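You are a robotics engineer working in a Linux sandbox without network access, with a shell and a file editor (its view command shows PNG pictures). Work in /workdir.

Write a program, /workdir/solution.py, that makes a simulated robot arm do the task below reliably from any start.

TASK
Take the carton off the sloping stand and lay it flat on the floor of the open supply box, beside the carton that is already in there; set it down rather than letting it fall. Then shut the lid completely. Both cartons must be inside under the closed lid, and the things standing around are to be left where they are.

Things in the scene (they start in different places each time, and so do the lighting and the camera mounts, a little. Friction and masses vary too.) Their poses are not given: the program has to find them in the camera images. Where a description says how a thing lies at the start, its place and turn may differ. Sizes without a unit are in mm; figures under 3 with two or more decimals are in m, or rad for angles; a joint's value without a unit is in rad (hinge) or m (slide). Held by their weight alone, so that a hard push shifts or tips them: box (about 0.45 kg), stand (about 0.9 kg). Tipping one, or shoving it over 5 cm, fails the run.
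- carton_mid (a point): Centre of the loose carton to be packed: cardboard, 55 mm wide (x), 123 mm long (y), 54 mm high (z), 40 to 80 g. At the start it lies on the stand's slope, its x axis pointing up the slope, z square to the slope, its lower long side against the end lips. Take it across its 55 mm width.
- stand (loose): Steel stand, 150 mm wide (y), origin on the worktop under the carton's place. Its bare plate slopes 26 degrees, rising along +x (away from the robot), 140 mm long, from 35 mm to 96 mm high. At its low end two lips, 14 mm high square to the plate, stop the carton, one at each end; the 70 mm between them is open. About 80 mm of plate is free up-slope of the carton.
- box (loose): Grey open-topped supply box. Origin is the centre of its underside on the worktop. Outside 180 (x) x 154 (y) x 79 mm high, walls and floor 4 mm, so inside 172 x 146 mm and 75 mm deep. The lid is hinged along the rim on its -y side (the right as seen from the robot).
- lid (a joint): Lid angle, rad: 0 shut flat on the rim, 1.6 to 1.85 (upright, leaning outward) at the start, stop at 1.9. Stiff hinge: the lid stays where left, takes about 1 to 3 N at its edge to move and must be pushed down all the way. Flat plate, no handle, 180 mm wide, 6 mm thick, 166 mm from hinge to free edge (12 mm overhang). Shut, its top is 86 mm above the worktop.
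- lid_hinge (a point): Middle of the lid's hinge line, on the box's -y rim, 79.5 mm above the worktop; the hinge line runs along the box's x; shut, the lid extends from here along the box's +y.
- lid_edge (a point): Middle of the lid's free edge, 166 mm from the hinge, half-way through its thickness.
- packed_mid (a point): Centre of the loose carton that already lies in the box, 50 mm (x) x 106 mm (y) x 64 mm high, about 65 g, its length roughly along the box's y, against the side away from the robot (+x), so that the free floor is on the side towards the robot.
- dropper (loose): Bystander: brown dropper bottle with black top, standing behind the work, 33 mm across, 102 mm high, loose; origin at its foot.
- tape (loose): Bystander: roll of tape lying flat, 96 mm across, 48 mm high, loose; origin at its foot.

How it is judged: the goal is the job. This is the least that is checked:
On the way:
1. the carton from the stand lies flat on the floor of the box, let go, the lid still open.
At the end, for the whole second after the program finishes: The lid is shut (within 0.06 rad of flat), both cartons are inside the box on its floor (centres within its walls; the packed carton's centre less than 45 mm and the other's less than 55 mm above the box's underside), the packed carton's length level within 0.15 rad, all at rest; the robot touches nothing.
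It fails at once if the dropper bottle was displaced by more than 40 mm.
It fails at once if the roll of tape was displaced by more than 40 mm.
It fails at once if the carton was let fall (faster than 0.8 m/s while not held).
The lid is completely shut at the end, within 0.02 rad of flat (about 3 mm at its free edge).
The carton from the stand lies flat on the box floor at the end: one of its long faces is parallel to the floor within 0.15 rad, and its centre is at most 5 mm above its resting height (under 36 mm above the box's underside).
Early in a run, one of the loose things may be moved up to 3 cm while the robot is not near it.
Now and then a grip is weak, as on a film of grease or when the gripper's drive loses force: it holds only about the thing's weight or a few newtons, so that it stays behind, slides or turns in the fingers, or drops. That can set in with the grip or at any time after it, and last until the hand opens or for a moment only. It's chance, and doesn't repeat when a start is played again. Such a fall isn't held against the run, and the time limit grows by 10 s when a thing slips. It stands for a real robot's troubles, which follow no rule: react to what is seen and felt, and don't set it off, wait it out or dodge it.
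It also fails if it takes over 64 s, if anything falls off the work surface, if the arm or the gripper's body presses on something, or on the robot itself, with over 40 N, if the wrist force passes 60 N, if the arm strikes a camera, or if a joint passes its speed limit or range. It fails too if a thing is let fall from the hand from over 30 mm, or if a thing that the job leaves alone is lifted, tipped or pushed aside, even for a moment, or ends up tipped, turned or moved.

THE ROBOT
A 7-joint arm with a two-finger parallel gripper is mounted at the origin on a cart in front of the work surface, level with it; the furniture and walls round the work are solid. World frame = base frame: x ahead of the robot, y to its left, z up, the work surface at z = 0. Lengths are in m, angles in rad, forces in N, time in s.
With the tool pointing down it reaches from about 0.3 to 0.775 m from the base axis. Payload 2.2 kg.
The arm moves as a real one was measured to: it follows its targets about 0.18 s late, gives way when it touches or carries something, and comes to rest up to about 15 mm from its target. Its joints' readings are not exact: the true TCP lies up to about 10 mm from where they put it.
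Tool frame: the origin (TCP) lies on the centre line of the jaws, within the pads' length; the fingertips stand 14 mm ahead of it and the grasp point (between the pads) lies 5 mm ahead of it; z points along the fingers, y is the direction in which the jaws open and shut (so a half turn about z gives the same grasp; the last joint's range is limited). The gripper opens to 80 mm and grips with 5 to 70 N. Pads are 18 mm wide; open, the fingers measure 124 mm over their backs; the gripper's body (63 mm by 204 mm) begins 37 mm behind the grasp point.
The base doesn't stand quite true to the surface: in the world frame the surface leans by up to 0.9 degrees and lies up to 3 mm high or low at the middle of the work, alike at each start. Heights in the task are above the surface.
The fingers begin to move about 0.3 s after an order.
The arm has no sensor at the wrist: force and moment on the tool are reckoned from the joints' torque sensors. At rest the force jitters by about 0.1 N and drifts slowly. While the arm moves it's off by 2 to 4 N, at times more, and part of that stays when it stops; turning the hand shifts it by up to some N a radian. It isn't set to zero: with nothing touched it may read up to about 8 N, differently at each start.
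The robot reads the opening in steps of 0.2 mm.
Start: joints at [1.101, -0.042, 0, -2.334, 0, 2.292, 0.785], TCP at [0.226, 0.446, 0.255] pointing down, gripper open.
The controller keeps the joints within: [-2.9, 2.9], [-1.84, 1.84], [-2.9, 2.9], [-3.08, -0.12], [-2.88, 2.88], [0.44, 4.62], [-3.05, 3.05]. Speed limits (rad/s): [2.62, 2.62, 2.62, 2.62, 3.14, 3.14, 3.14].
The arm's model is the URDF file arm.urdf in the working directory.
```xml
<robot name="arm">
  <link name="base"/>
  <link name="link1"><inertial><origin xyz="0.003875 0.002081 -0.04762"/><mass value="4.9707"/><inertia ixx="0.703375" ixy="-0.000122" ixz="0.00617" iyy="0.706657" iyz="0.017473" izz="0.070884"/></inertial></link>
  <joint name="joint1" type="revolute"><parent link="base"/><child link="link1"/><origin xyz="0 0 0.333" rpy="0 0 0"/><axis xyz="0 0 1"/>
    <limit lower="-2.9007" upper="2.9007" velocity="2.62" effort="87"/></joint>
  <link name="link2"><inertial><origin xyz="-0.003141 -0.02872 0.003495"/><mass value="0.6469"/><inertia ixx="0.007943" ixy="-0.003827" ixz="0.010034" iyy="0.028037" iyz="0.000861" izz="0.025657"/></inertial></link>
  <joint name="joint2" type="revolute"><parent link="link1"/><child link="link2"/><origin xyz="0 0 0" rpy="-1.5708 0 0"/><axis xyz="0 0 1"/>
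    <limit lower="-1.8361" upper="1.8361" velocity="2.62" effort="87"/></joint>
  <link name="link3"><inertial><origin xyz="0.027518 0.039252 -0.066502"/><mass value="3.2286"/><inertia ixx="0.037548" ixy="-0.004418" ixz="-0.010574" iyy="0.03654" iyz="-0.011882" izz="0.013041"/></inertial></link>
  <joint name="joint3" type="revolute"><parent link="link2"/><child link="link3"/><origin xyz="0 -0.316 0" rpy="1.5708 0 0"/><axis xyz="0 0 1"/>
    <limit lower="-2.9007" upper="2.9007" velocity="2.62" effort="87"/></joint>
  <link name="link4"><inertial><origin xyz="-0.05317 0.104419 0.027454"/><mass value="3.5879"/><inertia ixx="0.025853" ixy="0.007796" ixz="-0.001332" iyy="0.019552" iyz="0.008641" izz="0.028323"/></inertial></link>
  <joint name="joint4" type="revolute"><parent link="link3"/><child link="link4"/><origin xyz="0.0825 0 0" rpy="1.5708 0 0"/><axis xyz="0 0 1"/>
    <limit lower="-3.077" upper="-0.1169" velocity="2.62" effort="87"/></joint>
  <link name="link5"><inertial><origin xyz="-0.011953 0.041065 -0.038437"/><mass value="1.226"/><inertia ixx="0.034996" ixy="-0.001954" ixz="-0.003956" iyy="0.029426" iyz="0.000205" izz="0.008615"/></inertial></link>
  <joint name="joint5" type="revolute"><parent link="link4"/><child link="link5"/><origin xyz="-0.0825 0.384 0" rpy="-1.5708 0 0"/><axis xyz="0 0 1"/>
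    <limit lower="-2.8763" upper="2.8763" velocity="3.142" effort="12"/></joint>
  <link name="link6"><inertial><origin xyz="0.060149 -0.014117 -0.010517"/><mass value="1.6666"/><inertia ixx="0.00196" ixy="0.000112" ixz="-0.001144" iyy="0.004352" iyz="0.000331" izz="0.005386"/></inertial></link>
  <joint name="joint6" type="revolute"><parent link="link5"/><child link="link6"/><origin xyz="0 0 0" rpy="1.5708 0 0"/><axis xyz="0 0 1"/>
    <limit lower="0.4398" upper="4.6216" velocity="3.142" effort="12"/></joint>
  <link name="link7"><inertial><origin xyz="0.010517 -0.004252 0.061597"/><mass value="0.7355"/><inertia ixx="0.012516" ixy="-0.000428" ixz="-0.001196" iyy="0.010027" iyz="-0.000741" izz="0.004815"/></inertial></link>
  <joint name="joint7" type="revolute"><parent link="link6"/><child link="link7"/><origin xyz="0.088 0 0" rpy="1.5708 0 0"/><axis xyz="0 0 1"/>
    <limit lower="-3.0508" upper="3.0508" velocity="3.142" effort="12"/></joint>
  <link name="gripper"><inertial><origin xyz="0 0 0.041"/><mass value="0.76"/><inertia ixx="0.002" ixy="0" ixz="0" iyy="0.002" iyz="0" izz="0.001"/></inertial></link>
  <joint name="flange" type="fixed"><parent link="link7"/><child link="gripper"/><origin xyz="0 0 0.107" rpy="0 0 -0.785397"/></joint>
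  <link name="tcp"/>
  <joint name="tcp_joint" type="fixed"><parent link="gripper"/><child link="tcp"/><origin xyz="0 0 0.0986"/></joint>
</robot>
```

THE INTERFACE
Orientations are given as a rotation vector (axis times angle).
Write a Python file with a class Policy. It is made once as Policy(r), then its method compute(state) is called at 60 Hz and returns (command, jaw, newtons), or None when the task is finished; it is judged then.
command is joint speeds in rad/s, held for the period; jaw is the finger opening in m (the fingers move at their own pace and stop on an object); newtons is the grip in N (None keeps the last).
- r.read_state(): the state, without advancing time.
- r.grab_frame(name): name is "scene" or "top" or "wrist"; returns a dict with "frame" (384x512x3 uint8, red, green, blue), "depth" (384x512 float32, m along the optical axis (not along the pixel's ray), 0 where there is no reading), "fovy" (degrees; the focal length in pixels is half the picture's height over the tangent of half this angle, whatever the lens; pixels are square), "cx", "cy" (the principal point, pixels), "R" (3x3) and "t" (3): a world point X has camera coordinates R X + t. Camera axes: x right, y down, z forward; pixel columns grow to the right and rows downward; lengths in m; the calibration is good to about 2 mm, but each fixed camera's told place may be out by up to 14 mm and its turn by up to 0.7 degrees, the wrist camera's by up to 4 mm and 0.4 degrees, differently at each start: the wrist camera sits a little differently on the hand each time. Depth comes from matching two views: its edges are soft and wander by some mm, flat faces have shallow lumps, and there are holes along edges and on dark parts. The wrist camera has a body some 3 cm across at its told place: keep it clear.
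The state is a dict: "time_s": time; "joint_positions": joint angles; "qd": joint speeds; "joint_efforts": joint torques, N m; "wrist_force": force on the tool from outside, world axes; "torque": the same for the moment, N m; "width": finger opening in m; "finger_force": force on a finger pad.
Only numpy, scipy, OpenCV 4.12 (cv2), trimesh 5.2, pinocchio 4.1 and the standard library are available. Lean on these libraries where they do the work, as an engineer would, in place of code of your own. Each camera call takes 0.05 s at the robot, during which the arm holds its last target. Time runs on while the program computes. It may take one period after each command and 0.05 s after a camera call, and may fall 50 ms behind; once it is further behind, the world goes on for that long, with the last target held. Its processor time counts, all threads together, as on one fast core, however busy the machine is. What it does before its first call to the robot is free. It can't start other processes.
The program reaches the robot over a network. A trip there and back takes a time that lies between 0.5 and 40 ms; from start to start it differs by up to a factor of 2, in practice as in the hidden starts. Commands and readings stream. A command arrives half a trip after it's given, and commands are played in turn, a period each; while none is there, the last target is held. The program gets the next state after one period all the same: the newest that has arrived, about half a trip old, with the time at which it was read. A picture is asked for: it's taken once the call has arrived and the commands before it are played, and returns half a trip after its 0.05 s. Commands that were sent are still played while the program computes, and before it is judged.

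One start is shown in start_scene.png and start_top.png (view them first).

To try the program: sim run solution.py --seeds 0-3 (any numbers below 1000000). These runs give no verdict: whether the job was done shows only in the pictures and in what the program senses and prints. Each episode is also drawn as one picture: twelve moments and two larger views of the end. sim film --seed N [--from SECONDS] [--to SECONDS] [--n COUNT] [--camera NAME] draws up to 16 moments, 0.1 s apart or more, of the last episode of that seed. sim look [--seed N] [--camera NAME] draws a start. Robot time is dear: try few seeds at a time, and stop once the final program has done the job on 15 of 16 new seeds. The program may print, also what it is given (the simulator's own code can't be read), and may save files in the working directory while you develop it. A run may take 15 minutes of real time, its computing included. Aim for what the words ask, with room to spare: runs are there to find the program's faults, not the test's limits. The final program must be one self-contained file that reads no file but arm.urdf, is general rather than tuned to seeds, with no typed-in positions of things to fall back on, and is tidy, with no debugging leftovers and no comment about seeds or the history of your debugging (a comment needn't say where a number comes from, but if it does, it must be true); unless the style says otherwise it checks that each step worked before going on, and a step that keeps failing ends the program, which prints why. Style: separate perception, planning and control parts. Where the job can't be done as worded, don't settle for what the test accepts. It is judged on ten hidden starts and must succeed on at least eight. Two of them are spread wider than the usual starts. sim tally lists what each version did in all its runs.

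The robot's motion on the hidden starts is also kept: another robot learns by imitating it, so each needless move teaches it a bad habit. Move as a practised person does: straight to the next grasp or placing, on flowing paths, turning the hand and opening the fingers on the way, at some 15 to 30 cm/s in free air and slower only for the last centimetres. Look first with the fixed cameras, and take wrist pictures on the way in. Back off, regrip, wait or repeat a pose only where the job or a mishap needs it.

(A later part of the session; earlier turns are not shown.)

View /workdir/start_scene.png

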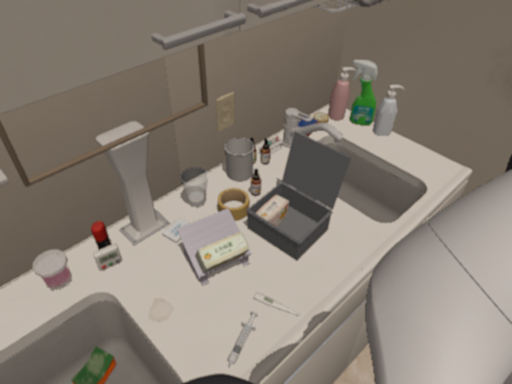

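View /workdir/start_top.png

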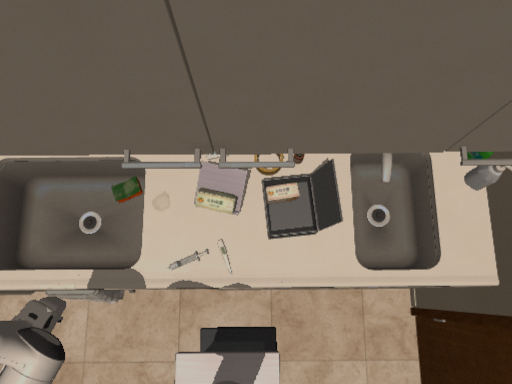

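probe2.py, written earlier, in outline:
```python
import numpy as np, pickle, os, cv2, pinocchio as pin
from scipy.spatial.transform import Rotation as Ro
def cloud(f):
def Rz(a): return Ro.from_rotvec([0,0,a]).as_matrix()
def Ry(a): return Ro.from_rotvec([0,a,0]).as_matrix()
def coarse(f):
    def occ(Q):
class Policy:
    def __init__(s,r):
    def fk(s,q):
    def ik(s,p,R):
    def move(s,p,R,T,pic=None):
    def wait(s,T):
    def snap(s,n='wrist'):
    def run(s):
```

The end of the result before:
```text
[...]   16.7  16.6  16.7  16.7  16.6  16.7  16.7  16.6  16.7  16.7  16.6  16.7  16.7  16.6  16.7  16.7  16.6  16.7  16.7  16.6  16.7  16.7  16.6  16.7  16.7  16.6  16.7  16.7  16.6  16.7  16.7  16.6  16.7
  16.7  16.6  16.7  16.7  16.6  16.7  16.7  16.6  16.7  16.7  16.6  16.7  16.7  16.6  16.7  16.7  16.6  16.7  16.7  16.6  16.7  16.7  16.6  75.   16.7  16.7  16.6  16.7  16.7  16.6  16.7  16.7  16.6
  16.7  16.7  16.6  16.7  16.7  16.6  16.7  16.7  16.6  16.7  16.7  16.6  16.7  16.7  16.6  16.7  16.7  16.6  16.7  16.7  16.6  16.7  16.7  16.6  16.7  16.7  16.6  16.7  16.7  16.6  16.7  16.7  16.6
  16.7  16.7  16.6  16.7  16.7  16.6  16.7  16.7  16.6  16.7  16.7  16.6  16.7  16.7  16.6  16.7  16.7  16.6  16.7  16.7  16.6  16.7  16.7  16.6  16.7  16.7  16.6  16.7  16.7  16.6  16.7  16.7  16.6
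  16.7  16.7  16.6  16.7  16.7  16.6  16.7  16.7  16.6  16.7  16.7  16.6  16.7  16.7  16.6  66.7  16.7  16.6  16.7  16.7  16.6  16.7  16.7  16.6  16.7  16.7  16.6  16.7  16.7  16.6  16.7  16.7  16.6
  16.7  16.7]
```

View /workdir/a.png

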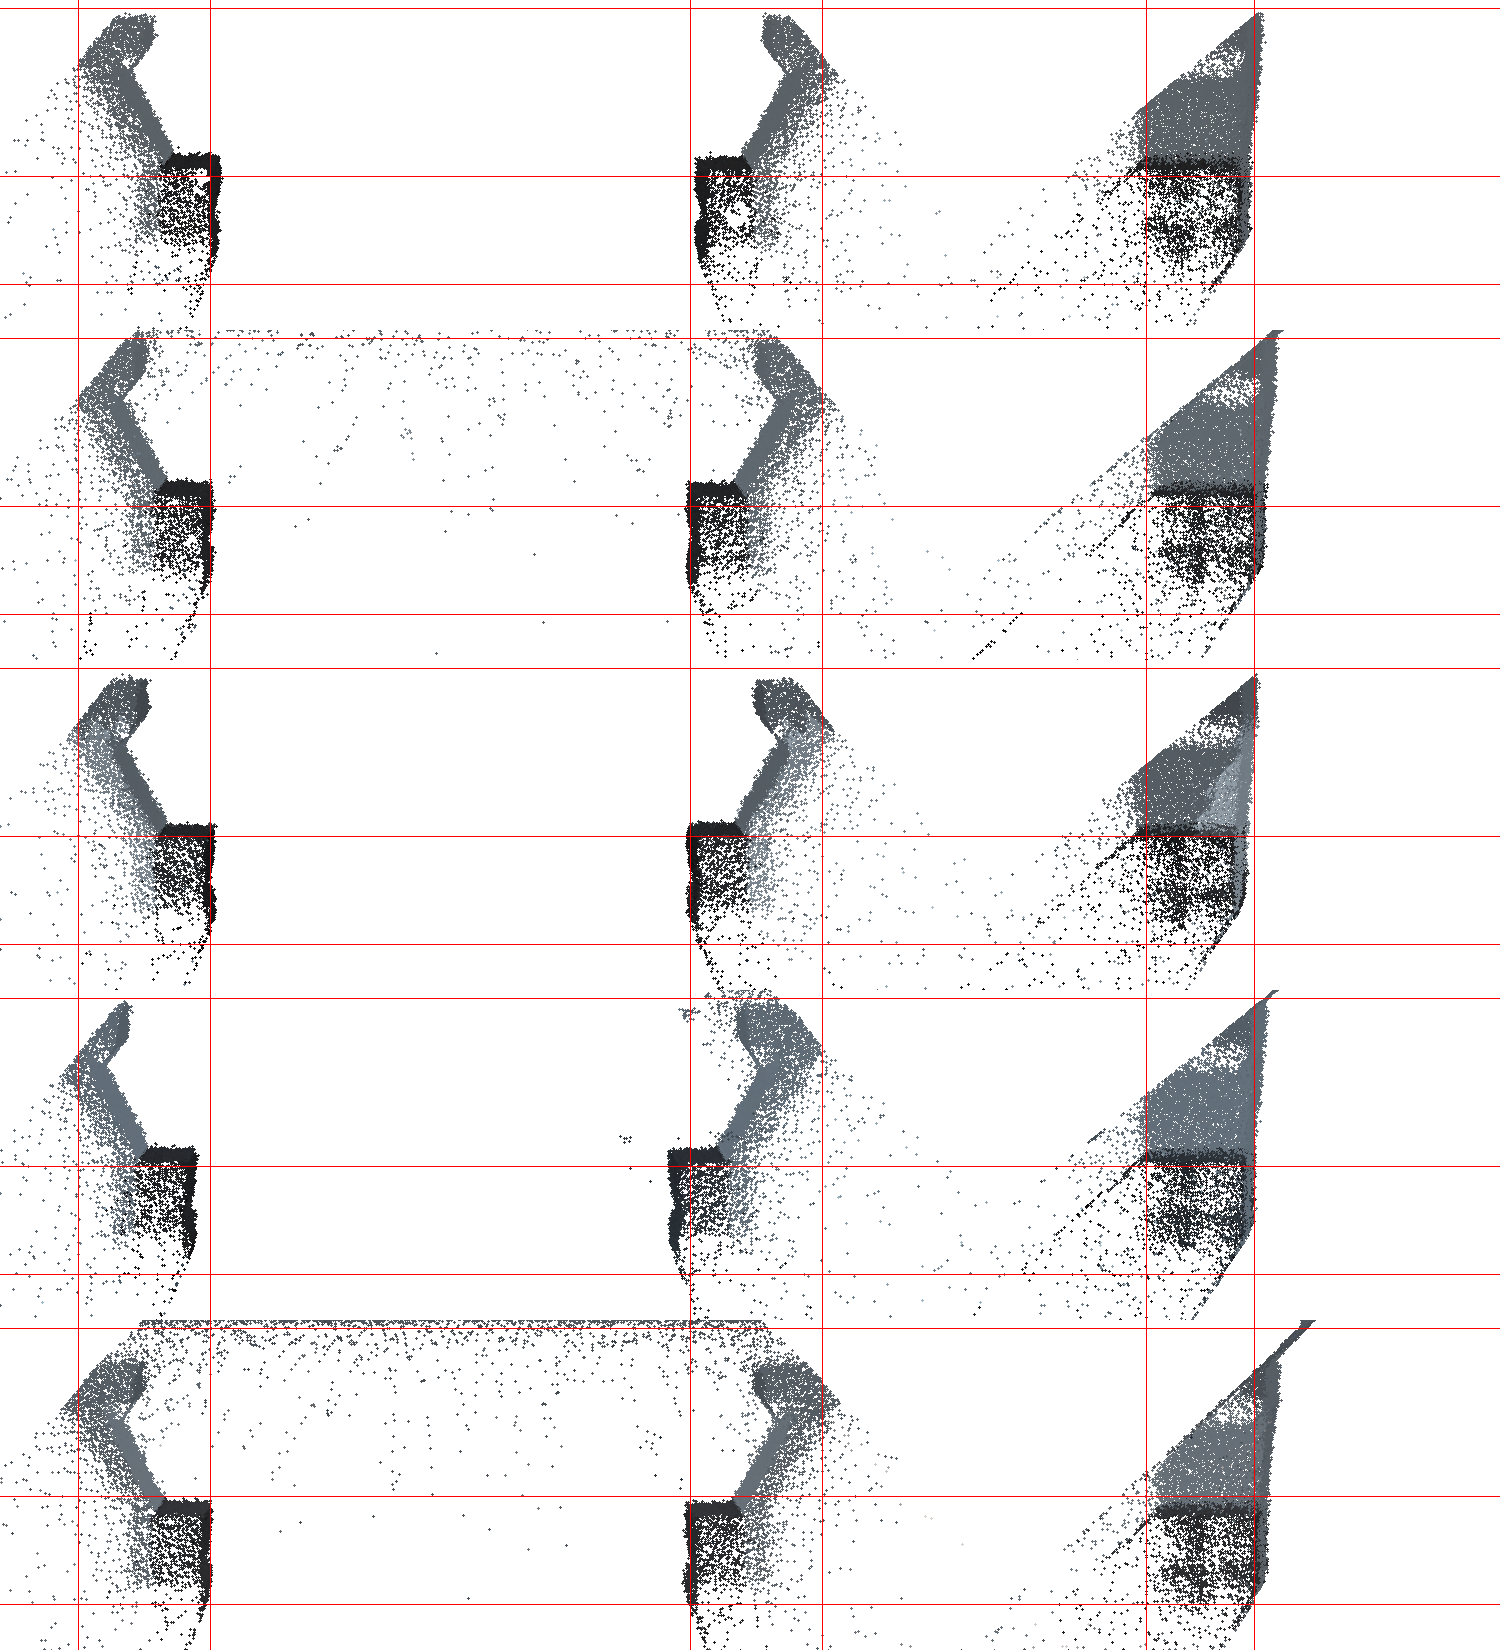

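```bash
cd /workdir; cat > plant.py <<'E'
import numpy as np, pickle, glob, pinocchio as pin
m=pin.buildModelFromUrdf('arm.urdf'); d=m.createData(); fid=m.getFrameId('tcp')
KQ=np.array([40,30,50,25,35,25,10.]);DQ=np.array([4,6,5,5,3,2,1.])
class Plant:
    def __init__(s,q,x):
        s.q=q.copy(); s.v=np.zeros(7); s.x=np.exp(x); s.f=q.copy()
    def step(s,qt,dt,F=None):
        x=s.x; s.f+=(qt-s.f)*(1-np.exp(-dt/x[0]))
        J=pin.computeFrameJacobian(m,d,s.q,fid,pin.LOCAL_WORLD_ALIGNED)
        K=J.T@(np.r_[[x[1]]*3,[x[2]]*3][:,None]*J)+np.diag(KQ*x[3])
        D=J.T@(np.r_[[x[4]]*3,[x[5]]*3][:,None]*J)+np.diag(DQ*x[6])
        M=pin.crba(m,d,s.q); M=np.triu(M)+np.triu(M,1).T+np.eye(7)*x[7]
        tau=K@(s.f-s.q)+(0 if F is None else J[:3].T@F)
        v=s.v
        for _ in range(3):
            v=np.linalg.solve(M/dt+D+np.diag(x[8:15]/np.maximum(abs(v),1e-3)),M@s.v/dt+tau)
        s.v=v; s.q=s.q+v*dt
def fk(q):
    pin.framesForwardKinematics(m,d,q); return d.oMf[fid].translation.copy()
if __name__=='__main__':
    from scipy.optimize import least_squares
    L=[pickle.load(open(f,'rb'))[0] for f in sorted(glob.glob('d/e_*'))[:2]]
    def res(x):
        out=[]
        for log in L:
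            p=Plant(log[0][0]['joint_positions'],x)
            for i in range(1,len(log)-60):
                dt=log[i][0]['time_s']-log[i-1][0]['time_s']; n=max(1,round(dt*60))
                for k in range(n): p.step(log[max(i-2,0)][1],dt/n)
                if i%4==0: q=log[i][0]['joint_positions']; out.append(np.r_[(p.q-q)*.3,fk(p.q)-fk(q)])
        return np.ravel(out)
    x0=np.log([.05,400,15,1,37,2,1,.15,.6,.6,.6,.6,.6,.4,.3])
    r=least_squares(lambda x:np.r_[res(x),(x-x0)*.003],x0,max_nfev=15,diff_step=None,x_scale=1)
    print(np.exp(r.x).round(3), res(r.x).reshape(-1,10).std(0).round(4)); np.save('d/plant.npy',r.x)
E
time OMP_NUM_THREADS=1 python plant.py
```

```text
[6.50000e-02 4.26481e+02 1.02950e+01 1.10000e+00 3.65350e+01 3.12600e+00
 1.66000e+00 2.70000e-02 8.57000e-01 7.00000e-01 7.19000e-01 1.31200e+00
 1.04300e+00 4.04000e-01 5.43000e-01] [0.0005 0.0015 0.0005 0.0011 0.0022 0.0016 0.0043 0.001  0.0009 0.0015]

real	0m59.366s
user	0m58.226s
sys	0m0.734s
```

```bash
cd /workdir; cat > solution.py <<'E'
"""Move a carton from a sloping stand into a supply box, then shut the lid.

Perception turns depth pictures into poses, planning turns poses into hand waypoints,
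control makes the arm follow them, and Policy runs and checks the steps of the job.
Poses are pinocchio SE3 objects in the base frame; units are m, rad, N and s.
"""
import itertools
from collections import deque

import cv2
import numpy as np
import pinocchio as pin

cv2.setNumThreads(1)

DT = 1 / 60

# Cartons: origin at the centre, x across, y along, z up.
CARTON = np.array([0.055, 0.123, 0.054])
PACKED = np.array([0.050, 0.106, 0.064])

# Box: origin at the centre of its underside, hinge on the -y rim.
BOX_HALF = np.array([0.090, 0.077])
WALL = 0.004
RIM = 0.079
HINGE = np.array([0.0, -0.077, 0.0795])
LID_LENGTH = 0.166
LID_BACK = 0.0065           # from the hinge line to the lid's outer face

# Hand, in the tool frame.
JAW_OPEN = 0.080
FINGERTIP = 0.014
PAD_CENTRE = 0.005
PAD_HEEL = -0.0055          # the pad's rear face
PAD_HALF_WIDTH = 0.009
FINGER_THICKNESS = 0.022
BODY_FRONT = -0.032
HAND_DOWN = np.array([[0.0, 1, 0], [1, 0, 0], [0, 0, -1]])   # jaws along x, camera on the +y side


class Mishap(Exception):
    """A step went wrong in a way that another try may mend."""


class Failure(Exception):
    """The job cannot be carried on."""


def pose(position=(0, 0, 0), turn=(0, 0, 0)):
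    return pin.SE3(pin.exp3(np.array(turn, float)), np.array(position, float))


def hand_down(position):
    return pin.SE3(HAND_DOWN, np.array(position, float))


def raised(frame, height):
    return pose((0, 0, height)) * frame


def to_local(frame, points):
    return (points - frame.translation) @ frame.rotation


def to_world(frame, points):
    return points @ frame.rotation.T + frame.translation


def heading(frame):
    return np.arctan2(frame.rotation[1, 0], frame.rotation[0, 0])


def inside(frame, half_size, points):
    return (np.abs(to_local(frame, points)) < half_size).all(axis=-1)


def plane_frame(origin, normal):
    """The frame at origin whose z is normal, turned as little as possible."""
    rotation = pin.Quaternion.FromTwoVectors(np.array([0.0, 0, 1]), np.array(normal, float))
    return pin.SE3(rotation.matrix(), np.array(origin, float))


def lid_frame(box, angle):
    """Origin on the hinge, y towards the free edge, z out of the outer face."""
    return box * pose(HINGE, (angle, 0, 0))


# ----------------------------------------------------------------------------------------
# Perception
# ----------------------------------------------------------------------------------------

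class View:
    """A depth picture as a grid of world points with normals."""

    def __init__(self, frame, stride, tolerance, shift=(0, 0, 0)):
        self.tolerance = tolerance          # how far a flat face's points stray from it
        self.depth = cv2.medianBlur(frame["depth"], 3)
        rows, cols = self.depth.shape
        focal = rows / 2 / np.tan(np.radians(frame["fovy"]) / 2)
        self.intrinsics = np.array([[focal, 0, frame["cx"]], [0, focal, frame["cy"]], [0, 0, 1]])
        rotation = np.array(frame["R"], float).T
        self.camera = pin.SE3(rotation, np.array(shift) - rotation @ frame["t"])
        self.ray_x = ((np.arange(cols) - frame["cx"]) / focal).astype(np.float32)[None, :]
        self.ray_y = ((np.arange(rows) - frame["cy"]) / focal).astype(np.float32)[:, None]

        depth = self.depth[::stride, ::stride]
        seen = np.dstack([self.ray_x[:, ::stride] * depth, self.ray_y[::stride] * depth, depth])
        self.points = to_world(self.camera, seen)
        step = cv2.morphologyEx(self.depth, cv2.MORPH_GRADIENT, np.ones((3, 3), np.uint8))
        self.valid = (depth > 0) & (step[::stride, ::stride] < 16 * depth / focal)

        normals = np.cross(cv2.Sobel(self.points, -1, 0, 1), cv2.Sobel(self.points, -1, 1, 0))
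        self.normals = normals / (np.linalg.norm(normals, axis=2, keepdims=True) + 1e-12)
        agreement = np.linalg.norm(cv2.blur(self.normals, (3, 3)), axis=2)
        self.flat = self.valid & (agreement > 0.975)

    def without(self, frame, half_size):
        """The valid points away from a cuboid and from the blur round its outline."""
        hidden = inside(frame, half_size, self.points).astype(np.uint8)
        return self.valid & (cv2.dilate(hidden, np.ones((5, 5), np.uint8)) == 0)

    def evidence(self, plane):
        """Two images: the pixels that lie on a plane, and those seen through it."""
        local = plane.actInv(self.camera)
        a, b, c = local.rotation[2].astype(np.float32)
        height = self.depth * (a * self.ray_x + (b * self.ray_y + c)) + np.float32(local.translation[2])
        on = (np.abs(height) < self.tolerance) & (self.depth > 0)
        return on.astype(np.uint8), (height <= -self.tolerance).astype(np.uint8)

    def rectify(self, image, plane, cells, cell):
        """Resample an image on a grid (columns along x, rows along y) centred on a plane."""
        local = self.camera.actInv(plane)
        steps = local.rotation[:, :2] * cell
        corner = local.translation - steps @ (np.array(cells) - 1) / 2
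        homography = self.intrinsics @ np.column_stack([steps, corner])
        return cv2.warpPerspective(image, homography, cells,
                                   flags=cv2.INTER_NEAREST | cv2.WARP_INVERSE_MAP)


def fixed_view(frame):
    return View(frame, stride=2, tolerance=0.005)


def wrist_view(frame, shift):
    return View(frame, stride=4, tolerance=0.0025, shift=shift)


def within_reach(points):
    return (points[..., 0] > 0.25) & (np.hypot(points[..., 0], points[..., 1]) < 0.82)


def wrist_mount_error(frame, tcp, width):
    """Where the finger pads are, less where the wrist camera sees them (tool frame)."""
    view = View(frame, stride=2, tolerance=0.0025)
    x, y, z = to_local(tcp, view.points[view.valid]).T
    normals = view.normals[view.valid] @ tcp.rotation
    outward = np.abs(y) - width / 2
    near = (np.abs(x) < 0.015) & (z > -0.012) & (z < 0.008) & (np.abs(outward - 0.004) < 0.011)
    heel = near & (normals[:, 2] < -0.8) & (z < 0)
    flank = near & (normals[:, 0] > 0.8) & (x > 0.003)
    faces = [near & (side * y > 0) & (side * normals[:, 1] < -0.8) & (outward < 0.006) for side in (1, -1)]
    if min(part.sum() for part in (heel, flank, *faces)) < 10:
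        return np.zeros(3)
    return np.array([PAD_HALF_WIDTH - np.median(x[flank]),
                     -(np.median(y[faces[0]]) + np.median(y[faces[1]])) / 2,
                     PAD_HEEL - np.median(z[heel])])


def find_worktop(view, box=None):
    """The worktop's frame. The floor of the box, if its pose is given, counts as well."""
    points = view.points[view.flat & (view.normals[..., 2] > 0.95)]
    points = points[(np.abs(points[:, 2]) < 0.035) & within_reach(points)]
    if len(points) < 100:
        return None
    points = points[::1 + len(points) // 2000]
    if box is not None:
        points[inside(box, (*BOX_HALF, RIM), points), 2] -= WALL
    terms = np.column_stack([points[:, :2], np.ones(len(points))])
    plane = np.array([0, 0, np.median(points[:, 2])])
    for scale in view.tolerance * np.array([6, 3, 2, 1, 1, 1]):
        weight = np.clip(1 - ((terms @ plane - points[:, 2]) / scale) ** 2, 0, None)
        plane = np.linalg.lstsq(terms * weight[:, None], points[:, 2] * weight, rcond=None)[0]
    return plane_frame((0, 0, plane[2]), (-plane[0], -plane[1], 1))


def match_rectangle(view, plane, size, slack, swing):
    """Fit a rectangular face within slack and swing of a frame; return (score, frame).

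    Pixels on the plane count for it inside the outline and against it just outside, pixels
    seen through the plane count against it, and hidden parts count for nothing.
    """
    on, through = view.evidence(plane)
    labels = on + 2 * through

    def best_place(frame, cell, slack):
        core = np.round(size / cell / 2 - 0.5).astype(int) * 2 + 1
        gap, border = (core + 2 * round(width / cell) for width in (0.004, 0.010))
        play = round(slack / cell)
        grid = view.rectify(labels, frame, tuple(map(int, border + 2 * play)), cell)
        hit, miss = (grid == 1).astype(np.float32), (grid == 2).astype(np.float32)

        def total(image, window):
            sums = cv2.boxFilter(image, -1, tuple(map(int, window)), normalize=False)
            col, row = border // 2
            return sums[row:row + 2 * play + 1, col:col + 2 * play + 1]

        score = (total(hit - miss, core) / core.prod()
                 - 1.5 * (total(hit, border) - total(hit, gap)) / (border.prod() - gap.prod()))
        row, col = (np.argwhere(score > score.max() - 0.002).mean(axis=0) - play) * cell
        return score.max(), frame * pose((col, row, 0))

    coarse = [best_place(plane * pose(turn=(0, 0, angle)), 0.002, slack)
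              for angle in np.arange(-swing, swing + 0.01, 0.06)]
    frame = max(coarse, key=lambda match: match[0])[1]
    angles = np.linspace(-0.045, 0.045, 5)
    scores = np.array([best_place(frame * pose(turn=(0, 0, angle)), 0.001, 0.004)[0] for angle in angles])
    weights = np.exp((scores - scores.max()) / 0.01)
    return best_place(frame * pose(turn=(0, 0, angles @ weights / weights.sum())), 0.001, 0.004)


def flat_patches(view, allowed):
    """Yield the flat patches among the allowed points, broadest first, as (frame, points)."""
    left = allowed & view.flat
    if not left.any():
        return
    col, row, cols, rows = cv2.boundingRect(left.astype(np.uint8))
    left, points, normals = (a[row:row + rows, col:col + cols] for a in (left, view.points, view.normals))
    for _ in range(12):
        room = cv2.distanceTransform(np.pad(left, 1).astype(np.uint8), cv2.DIST_L1, 3)[1:-1, 1:-1]
        seed = np.unravel_index(room.argmax(), room.shape)
        if room[seed] < 2:
            return
        centre, normal = points[seed], normals[seed]
        for _ in range(3):
            level = np.abs(points @ normal - centre @ normal) < view.tolerance
            member = left & level & (normals @ normal > 0.9)
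            member[seed] = True
            parts = cv2.connectedComponents(member.astype(np.uint8))[1]
            patch = parts == parts[seed]
            if patch.sum() < 20:
                break
            centre = points[patch].mean(axis=0)
            normal = np.linalg.eigh(np.cov(points[patch].T))[1][:, 0]
            normal *= np.sign(normal @ (view.camera.translation - centre))
        else:
            yield plane_frame(centre, normal), points[patch]
        left = left & (cv2.dilate(patch.astype(np.uint8), np.ones((3, 3), np.uint8)) == 0)


def find_carton(view, allowed):
    """The loose carton's pose from any of its long faces, or None. Its z is the face most up."""
    best_score, best = 0.45, None
    for plane, points in flat_patches(view, allowed):
        outline = to_local(plane, points)[:, :2].astype(np.float32)
        centre, (across, along), degrees = cv2.minAreaRect(outline)
        if across > along:
            across, along, degrees = along, across, degrees + 90
        if not (0.025 < across < CARTON[0] + 0.012 and 0.055 < along < CARTON[1] + 0.012):
            continue
        guess = plane * pose((*centre, 0), (0, 0, np.radians(degrees)))
        score, face = match_rectangle(view, guess, CARTON[:2], (CARTON[1] - along) / 2 + 0.015, 0.12)
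        if score > best_score:
            best_score, best = score, face * pose((0, 0, -CARTON[2] / 2))
    if best is None:
        return None
    rolled = (best * pose(turn=(0, quarter * np.pi / 2, 0)) for quarter in range(4))
    best = max(rolled, key=lambda frame: frame.rotation[2, 2])
    return best if best.rotation[1, 1] > 0 else best * pose(turn=(0, 0, np.pi))


def find_held_carton(view, tcp):
    """The carton's pose in the tool frame, or None if it is not between the fingers."""
    carton = find_carton(view, inside(tcp, (0.085, CARTON[0] / 2, 0.045), view.points))
    if carton is None:
        return None
    options = (tcp.actInv(carton) * pose(turn=(0, 0, angle)) for angle in (0, np.pi))
    return max(options, key=lambda held: held.rotation[0, 1])


def box_template(cell):
    """Plan-view weights for points on walls, on the foot of the open lid and on a carton top."""
    x, y = np.mgrid[-28:29, -28:29] * cell
    beyond = np.maximum(np.abs(x) - BOX_HALF[0], np.abs(y) - BOX_HALF[1]) + WALL / 2
    walls = 1.0 * (np.abs(beyond) < 0.005) - 0.3 * (beyond > 0.009)
    lid = 0.7 * ((np.abs(x) < BOX_HALF[0]) & (np.abs(y - HINGE[1] + 0.005) < 0.008))
    tops = 0.1 * (beyond < 0) - 0.5 * (beyond > 0.005)
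    return np.dstack([walls, lid, tops]).astype(np.float32)


def find_box(view, allowed, worktop, guess, slack, swing):
    """The open box's pose within slack and swing of a guess, or None."""
    points = to_local(worktop, view.points[allowed])
    z = points[:, 2]
    facing_up = view.flat[allowed] & (view.normals[allowed][:, 2] > 0.8)
    on_wall = (z > 0.015) & (z < RIM + 0.005) & (~facing_up | (z > RIM - 0.005))
    layers = [points[chosen, :2] for chosen in (on_wall, (z > RIM + 0.012) & (z < RIM + 0.045),
                                                facing_up & (np.abs(z - WALL - PACKED[2]) < 0.006))]
    guess = worktop.actInv(guess)
    cell = 0.004
    template = box_template(cell)
    play = round(slack / cell)
    half = play + len(template) // 2
    matches = []
    for yaw in heading(guess) + np.arange(-swing, swing + 0.01, 0.06):
        turn = pose(turn=(0, 0, yaw)).rotation[:2, :2]
        plan = np.zeros((2 * half + 1, 2 * half + 1, 3), np.float32)
        for channel, layer in enumerate(layers):
            index = np.round((layer - guess.translation[:2]) @ turn / cell).astype(int)
            index = index[(np.abs(index) <= half).all(axis=1)] + half
            plan[index[:, 0], index[:, 1], channel] = 1
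        score = cv2.matchTemplate(plan, template, cv2.TM_CCORR)
        offset = (np.array(np.unravel_index(score.argmax(), score.shape)) - play) * cell
        matches.append((score.max(), *(guess.translation[:2] + turn @ offset), yaw))
    place = refine_box(points[on_wall], worktop.actInv(view.camera.translation), np.array(max(matches)[1:]),
                       heading(guess))
    return None if place is None else worktop * pose((*place[:2], 0), (0, 0, place[2]))


def refine_box(points, eye, place, likely_yaw):
    """Least-squares (x, y, yaw) from wall points; None unless walls of both directions show."""
    midline = BOX_HALF - WALL / 2
    rows = np.arange(len(points))
    for scale in (0.010, 0.008, 0.006, 0.005, 0.005):
        frame = pose((*place[:2], 0), (0, 0, place[2]))
        local = to_local(frame, points)
        axis = (np.abs(local[:, :2]) - midline).argmax(axis=1)
        across, along = local[rows, axis], local[rows, 1 - axis]
        wall = np.sign(across) * midline[axis]
        wall += np.sign(to_local(frame, eye)[axis] - wall) * WALL / 2 * (local[:, 2] < RIM - 0.003)
        weight = np.clip(1 - ((across - wall) / scale) ** 2, 0, None)
        support = np.bincount(axis, weight, 2)
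        if support.min() < 15:
            return None
        weight /= np.sqrt(support[axis])
        slopes = np.column_stack([axis == 0, axis == 1, np.where(axis == 0, -along, along)])
        stiffness = 0.003                   # keeps the yaw when only short bits of wall show
        step = np.linalg.lstsq(np.vstack([slopes * weight[:, None], (0, 0, stiffness)]),
                               np.append((across - wall) * weight, stiffness * (likely_yaw - place[2])),
                               rcond=None)[0]
        place = place + np.append(frame.rotation[:2, :2] @ step[:2], step[2])
    return place


def find_packed(view, box, guess):
    """The packed carton's pose in the box frame, near a guess in that frame, or None."""
    to_top = pose((0, 0, PACKED[2] / 2))
    score, top = match_rectangle(view, box * guess * to_top, PACKED[:2], 0.035, 0.18)
    return box.actInv(top) * to_top.inverse() if score > 0.3 else None


def open_lid_angle(view, allowed, box):
    """The angle of the raised lid from its inner face, or None."""
    x, y, z = (to_local(box, view.points[allowed & view.flat]) - HINGE).T
    radius, angle = np.hypot(y, z), np.arctan2(z, y)
    on_lid = (np.abs(x) < BOX_HALF[0] - 0.01) & (radius > 0.04) & (radius < LID_LENGTH) & (np.abs(angle - 1.6) < 0.45)
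    return np.median(angle[on_lid]) if on_lid.sum() > 50 else None


def lowered_lid_angle(view, allowed, worktop, box):
    """The angle of the lowered lid from the height of its outer face, or None."""
    points = view.points[allowed & view.flat]
    x, y, _ = (to_local(box, points) - HINGE).T
    rise = to_local(worktop, points)[:, 2] - HINGE[2]
    radius = np.hypot(y, rise)
    on_lid = (np.abs(x) < BOX_HALF[0] - 0.02) & (y > 0.03) & (rise > -0.005) & (np.abs(radius - 0.12) < 0.03)
    if on_lid.sum() < 50:
        return None
    return np.median(np.arctan2(rise[on_lid], y[on_lid]) - np.arcsin(LID_BACK / radius[on_lid]))


class Scene:
    """What is known of the things, kept up to date from pictures."""

    def __init__(self):
        self.carton = None
        self.box = None
        self.packed = pose((BOX_HALF[0] - WALL - PACKED[0] / 2, 0, WALL + PACKED[2] / 2))   # box frame
        self.lid = None

    def survey(self, view):
        """Find everything in a fixed camera's view; tell whether that worked."""
        worktop = find_worktop(view)
        if worktop is None:
            return False
        allowed = view.valid & within_reach(view.points)
        middle = view.points[allowed & (np.abs(to_local(worktop, view.points)[..., 2]) < 0.01)].mean(axis=0)
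        box = find_box(view, allowed, worktop, pose(middle), slack=0.4, swing=0.72)
        if box is None:
            return False
        packed, self.lid = find_packed(view, box, self.packed), open_lid_angle(view, allowed, box)
        height = to_local(worktop, view.points)[..., 2]
        outside_box = ~inside(box, (BOX_HALF[0] + 0.01, BOX_HALF[1] + 0.01, 0.3), view.points)
        carton = find_carton(view, allowed & outside_box & (height > 0.03) & (height < 0.15))
        if carton is None or self.lid is None:
            return False
        # A fixed camera's height and tilt are less sure than the worktop's, so level by the latter.
        self.box, self.carton = worktop.actInv(box), worktop.actInv(carton)
        if packed is not None:
            self.packed = packed
        return True

    def update_box(self, view, allowed, slack):
        """Correct the box and the packed carton from a wrist view; tell whether the box was seen."""
        worktop = find_worktop(view, self.box)
        if worktop is None:
            return False
        box = find_box(view, allowed, worktop, self.box, slack, swing=0.18 if slack > 0.02 else 0.0)
        if box is None:
            return False
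        self.box = box
        return True

    def update_packed(self, view):
        packed = find_packed(view, self.box, self.packed)
        if packed is not None:
            self.packed = packed

    def update_lid(self, view, allowed):
        angle = open_lid_angle(view, allowed, self.box)
        if angle is not None:
            self.lid = angle

    def update_carton(self, view, allowed, radius):
        """Look for the loose carton within radius of its last place; tell whether it was seen."""
        allowed = allowed & (view.points[..., 2] > 0.025) & inside(self.carton, radius, view.points)
        allowed &= ~inside(self.box * self.packed, PACKED / 2 + 0.004, view.points)
        carton = find_carton(view, allowed)
        if carton is not None:
            self.carton = carton
        return carton is not None

    def carton_is_packed(self):
        carton = self.box.actInv(self.carton)
        return (carton.rotation[2, 2] > np.cos(0.08) and carton.translation[2] < WALL + CARTON[2] / 2 + 0.004
                and (np.abs(carton.translation[:2]) < BOX_HALF - CARTON[0] / 2).all())
E
cat > t1.py <<'E'
import pickle,glob,time,numpy as np, solution as S, pinocchio as pin
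from probe2 import Policy
np.set_printoptions(precision=1,suppress=True,linewidth=200)
p=Policy(None)
def tcp(q): a,B=p.fk(q); return pin.SE3(B,a)
def s(M): return 'None' if M is None else '%s %s'%(M.translation*1000,pin.rpy.matrixToRpy(M.rotation)*1000)
for fn in sorted(glob.glob('d/p*.pkl')):
    D=pickle.load(open(fn,'rb'))
    print('mount',S.wrist_mount_error(D['wrist'],tcp(D['st']['joint_positions']),.0804)*1000)
    for c in ('scene','top'):
        t=time.process_time(); sc=S.Scene(); ok=sc.survey(S.fixed_view(D[c])); print(c,ok,'%.3f'%(time.process_time()-t),'box',s(sc.box),'carton',s(sc.carton),'pk',s(sc.packed),sc.lid)
for fn in sorted(glob.glob('d/e_*')):
    log,pics=pickle.load(open(fn,'rb')); sc=S.Scene(); sc.survey(S.fixed_view(pics[0])); print(fn,'\n',s(sc.carton),s(sc.box),s(sc.packed),sc.lid)
    W=[f for f in pics if f['name']=='wrist']
    me=S.wrist_mount_error(W[0],tcp(W[0]['st2']['joint_positions']),.0804)
    for i,f in enumerate(W[1:]):
        T=tcp(f['st2']['joint_positions']); t=time.process_time(); v=S.wrist_view(f,T.rotation@me); t1=time.process_time()-t
        al=v.without(T,(.03,.08,.04))
        if i<4: ok=sc.update_carton(v,al,.14); print(ok,'%.3f %.3f'%(t1,time.process_time()-t),s(sc.carton),s(S.find_worktop(v)))
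        else:
            ok=sc.update_box(v,al,.06); t2=time.process_time()-t; sc.update_packed(v); sc.update_lid(v,al); print(ok,'%.3f %.3f'%(t2,time.process_time()-t),s(sc.box),s(sc.packed),sc.lid)
E
OMP_NUM_THREADS=1 OPENBLAS_NUM_THREADS=1 python t1.py
```

```text
mount [ 1.7 -1.3  0.8]
scene True 1.466 box [ 472.1 -213.7   -0. ] [ -0.   -0.  106.9] carton [718.8  73.3  57.8] [  20.7 -470.2 -246.6] pk [43.   9.5 36. ] [ 0.   0.  -7.4] 1.6473060881332446
top False 1.037 box None carton None pk [61.  0. 36.] [ 0. -0.  0.] 1.659498381804255
mount [-0.8 -0.1  1.3]
scene True 1.165 box [ 528.4 -142.4    0. ] [   0.     0.  -160.7] carton [713.9  30.5  55. ] [ -29.6 -421.2 -159.9] pk [45.2 -2.  36. ] [  0.    0.  -15.2] 1.834875320018346
top False 1.086 box None carton None pk [61.  0. 36.] [ 0. -0.  0.] 1.8274693666343367
mount [ 2.4 -0.2 -0.6]
scene True 1.095 box [ 490.7 -210.2   -0. ] [   0.     0.  -230.9] carton [711.  145.7  56. ] [   8.6 -480.6 -102.3] pk [43.1 -2.6 36. ] [-0.   0.  52.2] 1.7434362182463512
top False 1.224 box None carton None pk [61.  0. 36.] [ 0. -0.  0.] 1.7665664421558835
mount [0.9 2.9 0.3]
scene False 1.103 box None carton None pk [61.  0. 36.] [ 0. -0.  0.] 1.7173920018340487
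top True 1.266 box [ 572.5 -209.9    0. ] [  0.    0.  -56.7] carton [656.5  78.4  51.3] [  60.3 -520.8   47.4] pk [61.  0. 36.] [ 0. -0.  0.] 1.7163707106244317
mount [-1.2  0.2 -3.5]
scene True 1.283 box [ 618.  -235.5    0. ] [   0.     0.  -148.1] carton [552.7  97.1  74.5] [   8.1 -447.1 -198. ] pk [61.  0. 36.] [ 0. -0.  0.] 1.6699785437785122
top False 1.283 box None carton None pk [61.  0. 36.] [ 0. -0.  0.] 1.7216901963118052
mount [-3.5 -0.7 -2. ]
scene True 1.549 box [ 564.4 -255.     0. ] [   0.    0. -209.] carton [706.5  89.8  53.5] [ -90.1 -417.5  -64.7] pk [46.3 -4.9 36. ] [-0.   0.  41.2] 1.8077245790830723
top False 1.320 box None carton None pk [61.  0. 36.] [ 0. -0.  0.] 1.8063559307856323
d/e_0.474.pkl 
 [718.8  73.3  57.8] [  20.7 -470.2 -246.6] [ 472.1 -213.7   -0. ] [ -0.   -0.  106.9] [43.   9.5 36. ] [ 0.   0.  -7.4] 1.6473060881332446
True 0.006 0.036 [740.1  78.3  65.8] [  10.3 -453.8 -263.9] [0.  0.  3.6] [10.  -3.2 -0. ]
True 0.005 0.042 [890.7 105.5  76.2] [ 1564.     -4.7 -1573.1] [0.  0.  3.3] [ 7.3 -4.4 -0. ]
True 0.005 0.019 [890.5 105.8  74. ] [1558.     3.8   -7.3] [0.  0.  3.4] [ 7.3 -4.1 -0. ]
False 0.005 0.010 [890.5 105.8  74. ] [1558.     3.8   -7.3] [0.  0.  3.6] [ 7.8 -3.3 -0. ]
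True 0.095 0.103 [ 468.9 -217.7    8.9] [-12.7  -5.  118.7] [67.8 13.7 36. ] [ 0.   0.  -1.6] 1.6473060881332446
True 0.098 0.106 [ 490.6 -219.2    8.7] [-22.4  -0.6 111.8] [45.4 10.7 36. ] [ 0.  -0.  22.4] 1.6473060881332446
True 0.114 0.124 [ 490.1 -217.6    8.6] [-20.9  -0.6 114.8] [45.4 11.2 36. ] [ 0.  0. -5.] 1.6473060881332446
True 0.093 0.102 [ 491.4 -221.5    8.7] [-23.5  -0.  112.5] [44.9 11.2 36. ] [-0. -0. 49.] 1.648915351983014
d/e_0.490.pkl 
 [711.  145.7  56. ] [   8.6 -480.6 -102.3] [ 490.7 -210.2   -0. ] [   0.     0.  -230.9] [43.1 -2.6 36. ] [-0.   0.  52.2] 1.7434362182463512
True 0.006 0.045 [726.2 131.   67.8] [  14.4 -463.3  -97.1] [ 0.   0.  -0.1] [ 10.4 -12.3  -0.1]
True 0.005 0.055 [890.6 105.7  80.4] [-1555.      6.2 -1536.7] [ 0.   0.  -0.6] [  9.1 -12.4  -0.1]
True 0.006 0.058 [890.4 105.7  78.2] [-1560.6     3.8 -1552.8] [ 0.   0.  -0.4] [  8.7 -11.8  -0.1]
False 0.007 0.017 [890.4 105.7  78.2] [-1560.6     3.8 -1552.8] [ 0.   0.  -0.9] [  9.4 -11.2  -0.1]
True 0.124 0.138 [ 502.7 -223.3    9.6] [  -7.1  -18.2 -231.3] [48.1 -3.6 36. ] [  0.    0.  -18.2] 1.7434362182463512
True 0.123 0.136 [ 502.7 -227.3   10.1] [ -16.4  -16.5 -228.3] [46.2 -5.7 36. ] [ 0.  -0.  17.2] 1.7434362182463512
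True 0.130 0.144 [ 501.7 -226.2    9.7] [ -15.2  -16.  -227.3] [46.2 -5.7 36. ] [  0.    0.  -32.6] 1.7434362182463512
True 0.125 0.139 [ 504.2 -229.8   10.4] [ -17.1  -16.6 -229.4] [47.7 -3.9 36. ] [ 0.   0.  18.1] 1.760024940229628
d/e_0.590.pkl 
 None None [61.  0. 36.] [ 0. -0.  0.] 1.7173920018340487
Traceback (most recent call last):
  File "/workdir/t1.py", line 19, in <module>
    if i<4: ok=sc.update_carton(v,al,.14); print(ok,'%.3f %.3f'%(t1,time.process_time()-t),s(sc.carton),s(S.find_worktop(v)))
               ~~~~~~~~~~~~~~~~^^^^^^^^^^
  File "/workdir/solution.py", line 425, in update_carton
    allowed = allowed & (view.points[..., 2] > 0.025) & inside(self.carton, radius, view.points)
                                                        ~~~~~~^^^^^^^^^^^^^^^^^^^^^^^^^^^^^^^^^^
  File "/workdir/solution.py", line 74, in inside
    return (np.abs(to_local(frame, points)) < half_size).all(axis=-1)
                   ~~~~~~~~^^^^^^^^^^^^^^^
  File "/workdir/solution.py", line 62, in to_local
    return (points - frame.translation) @ frame.rotation
                     ^^^^^^^^^^^^^^^^^
AttributeError: 'NoneType' object has no attribute 'translation'
```

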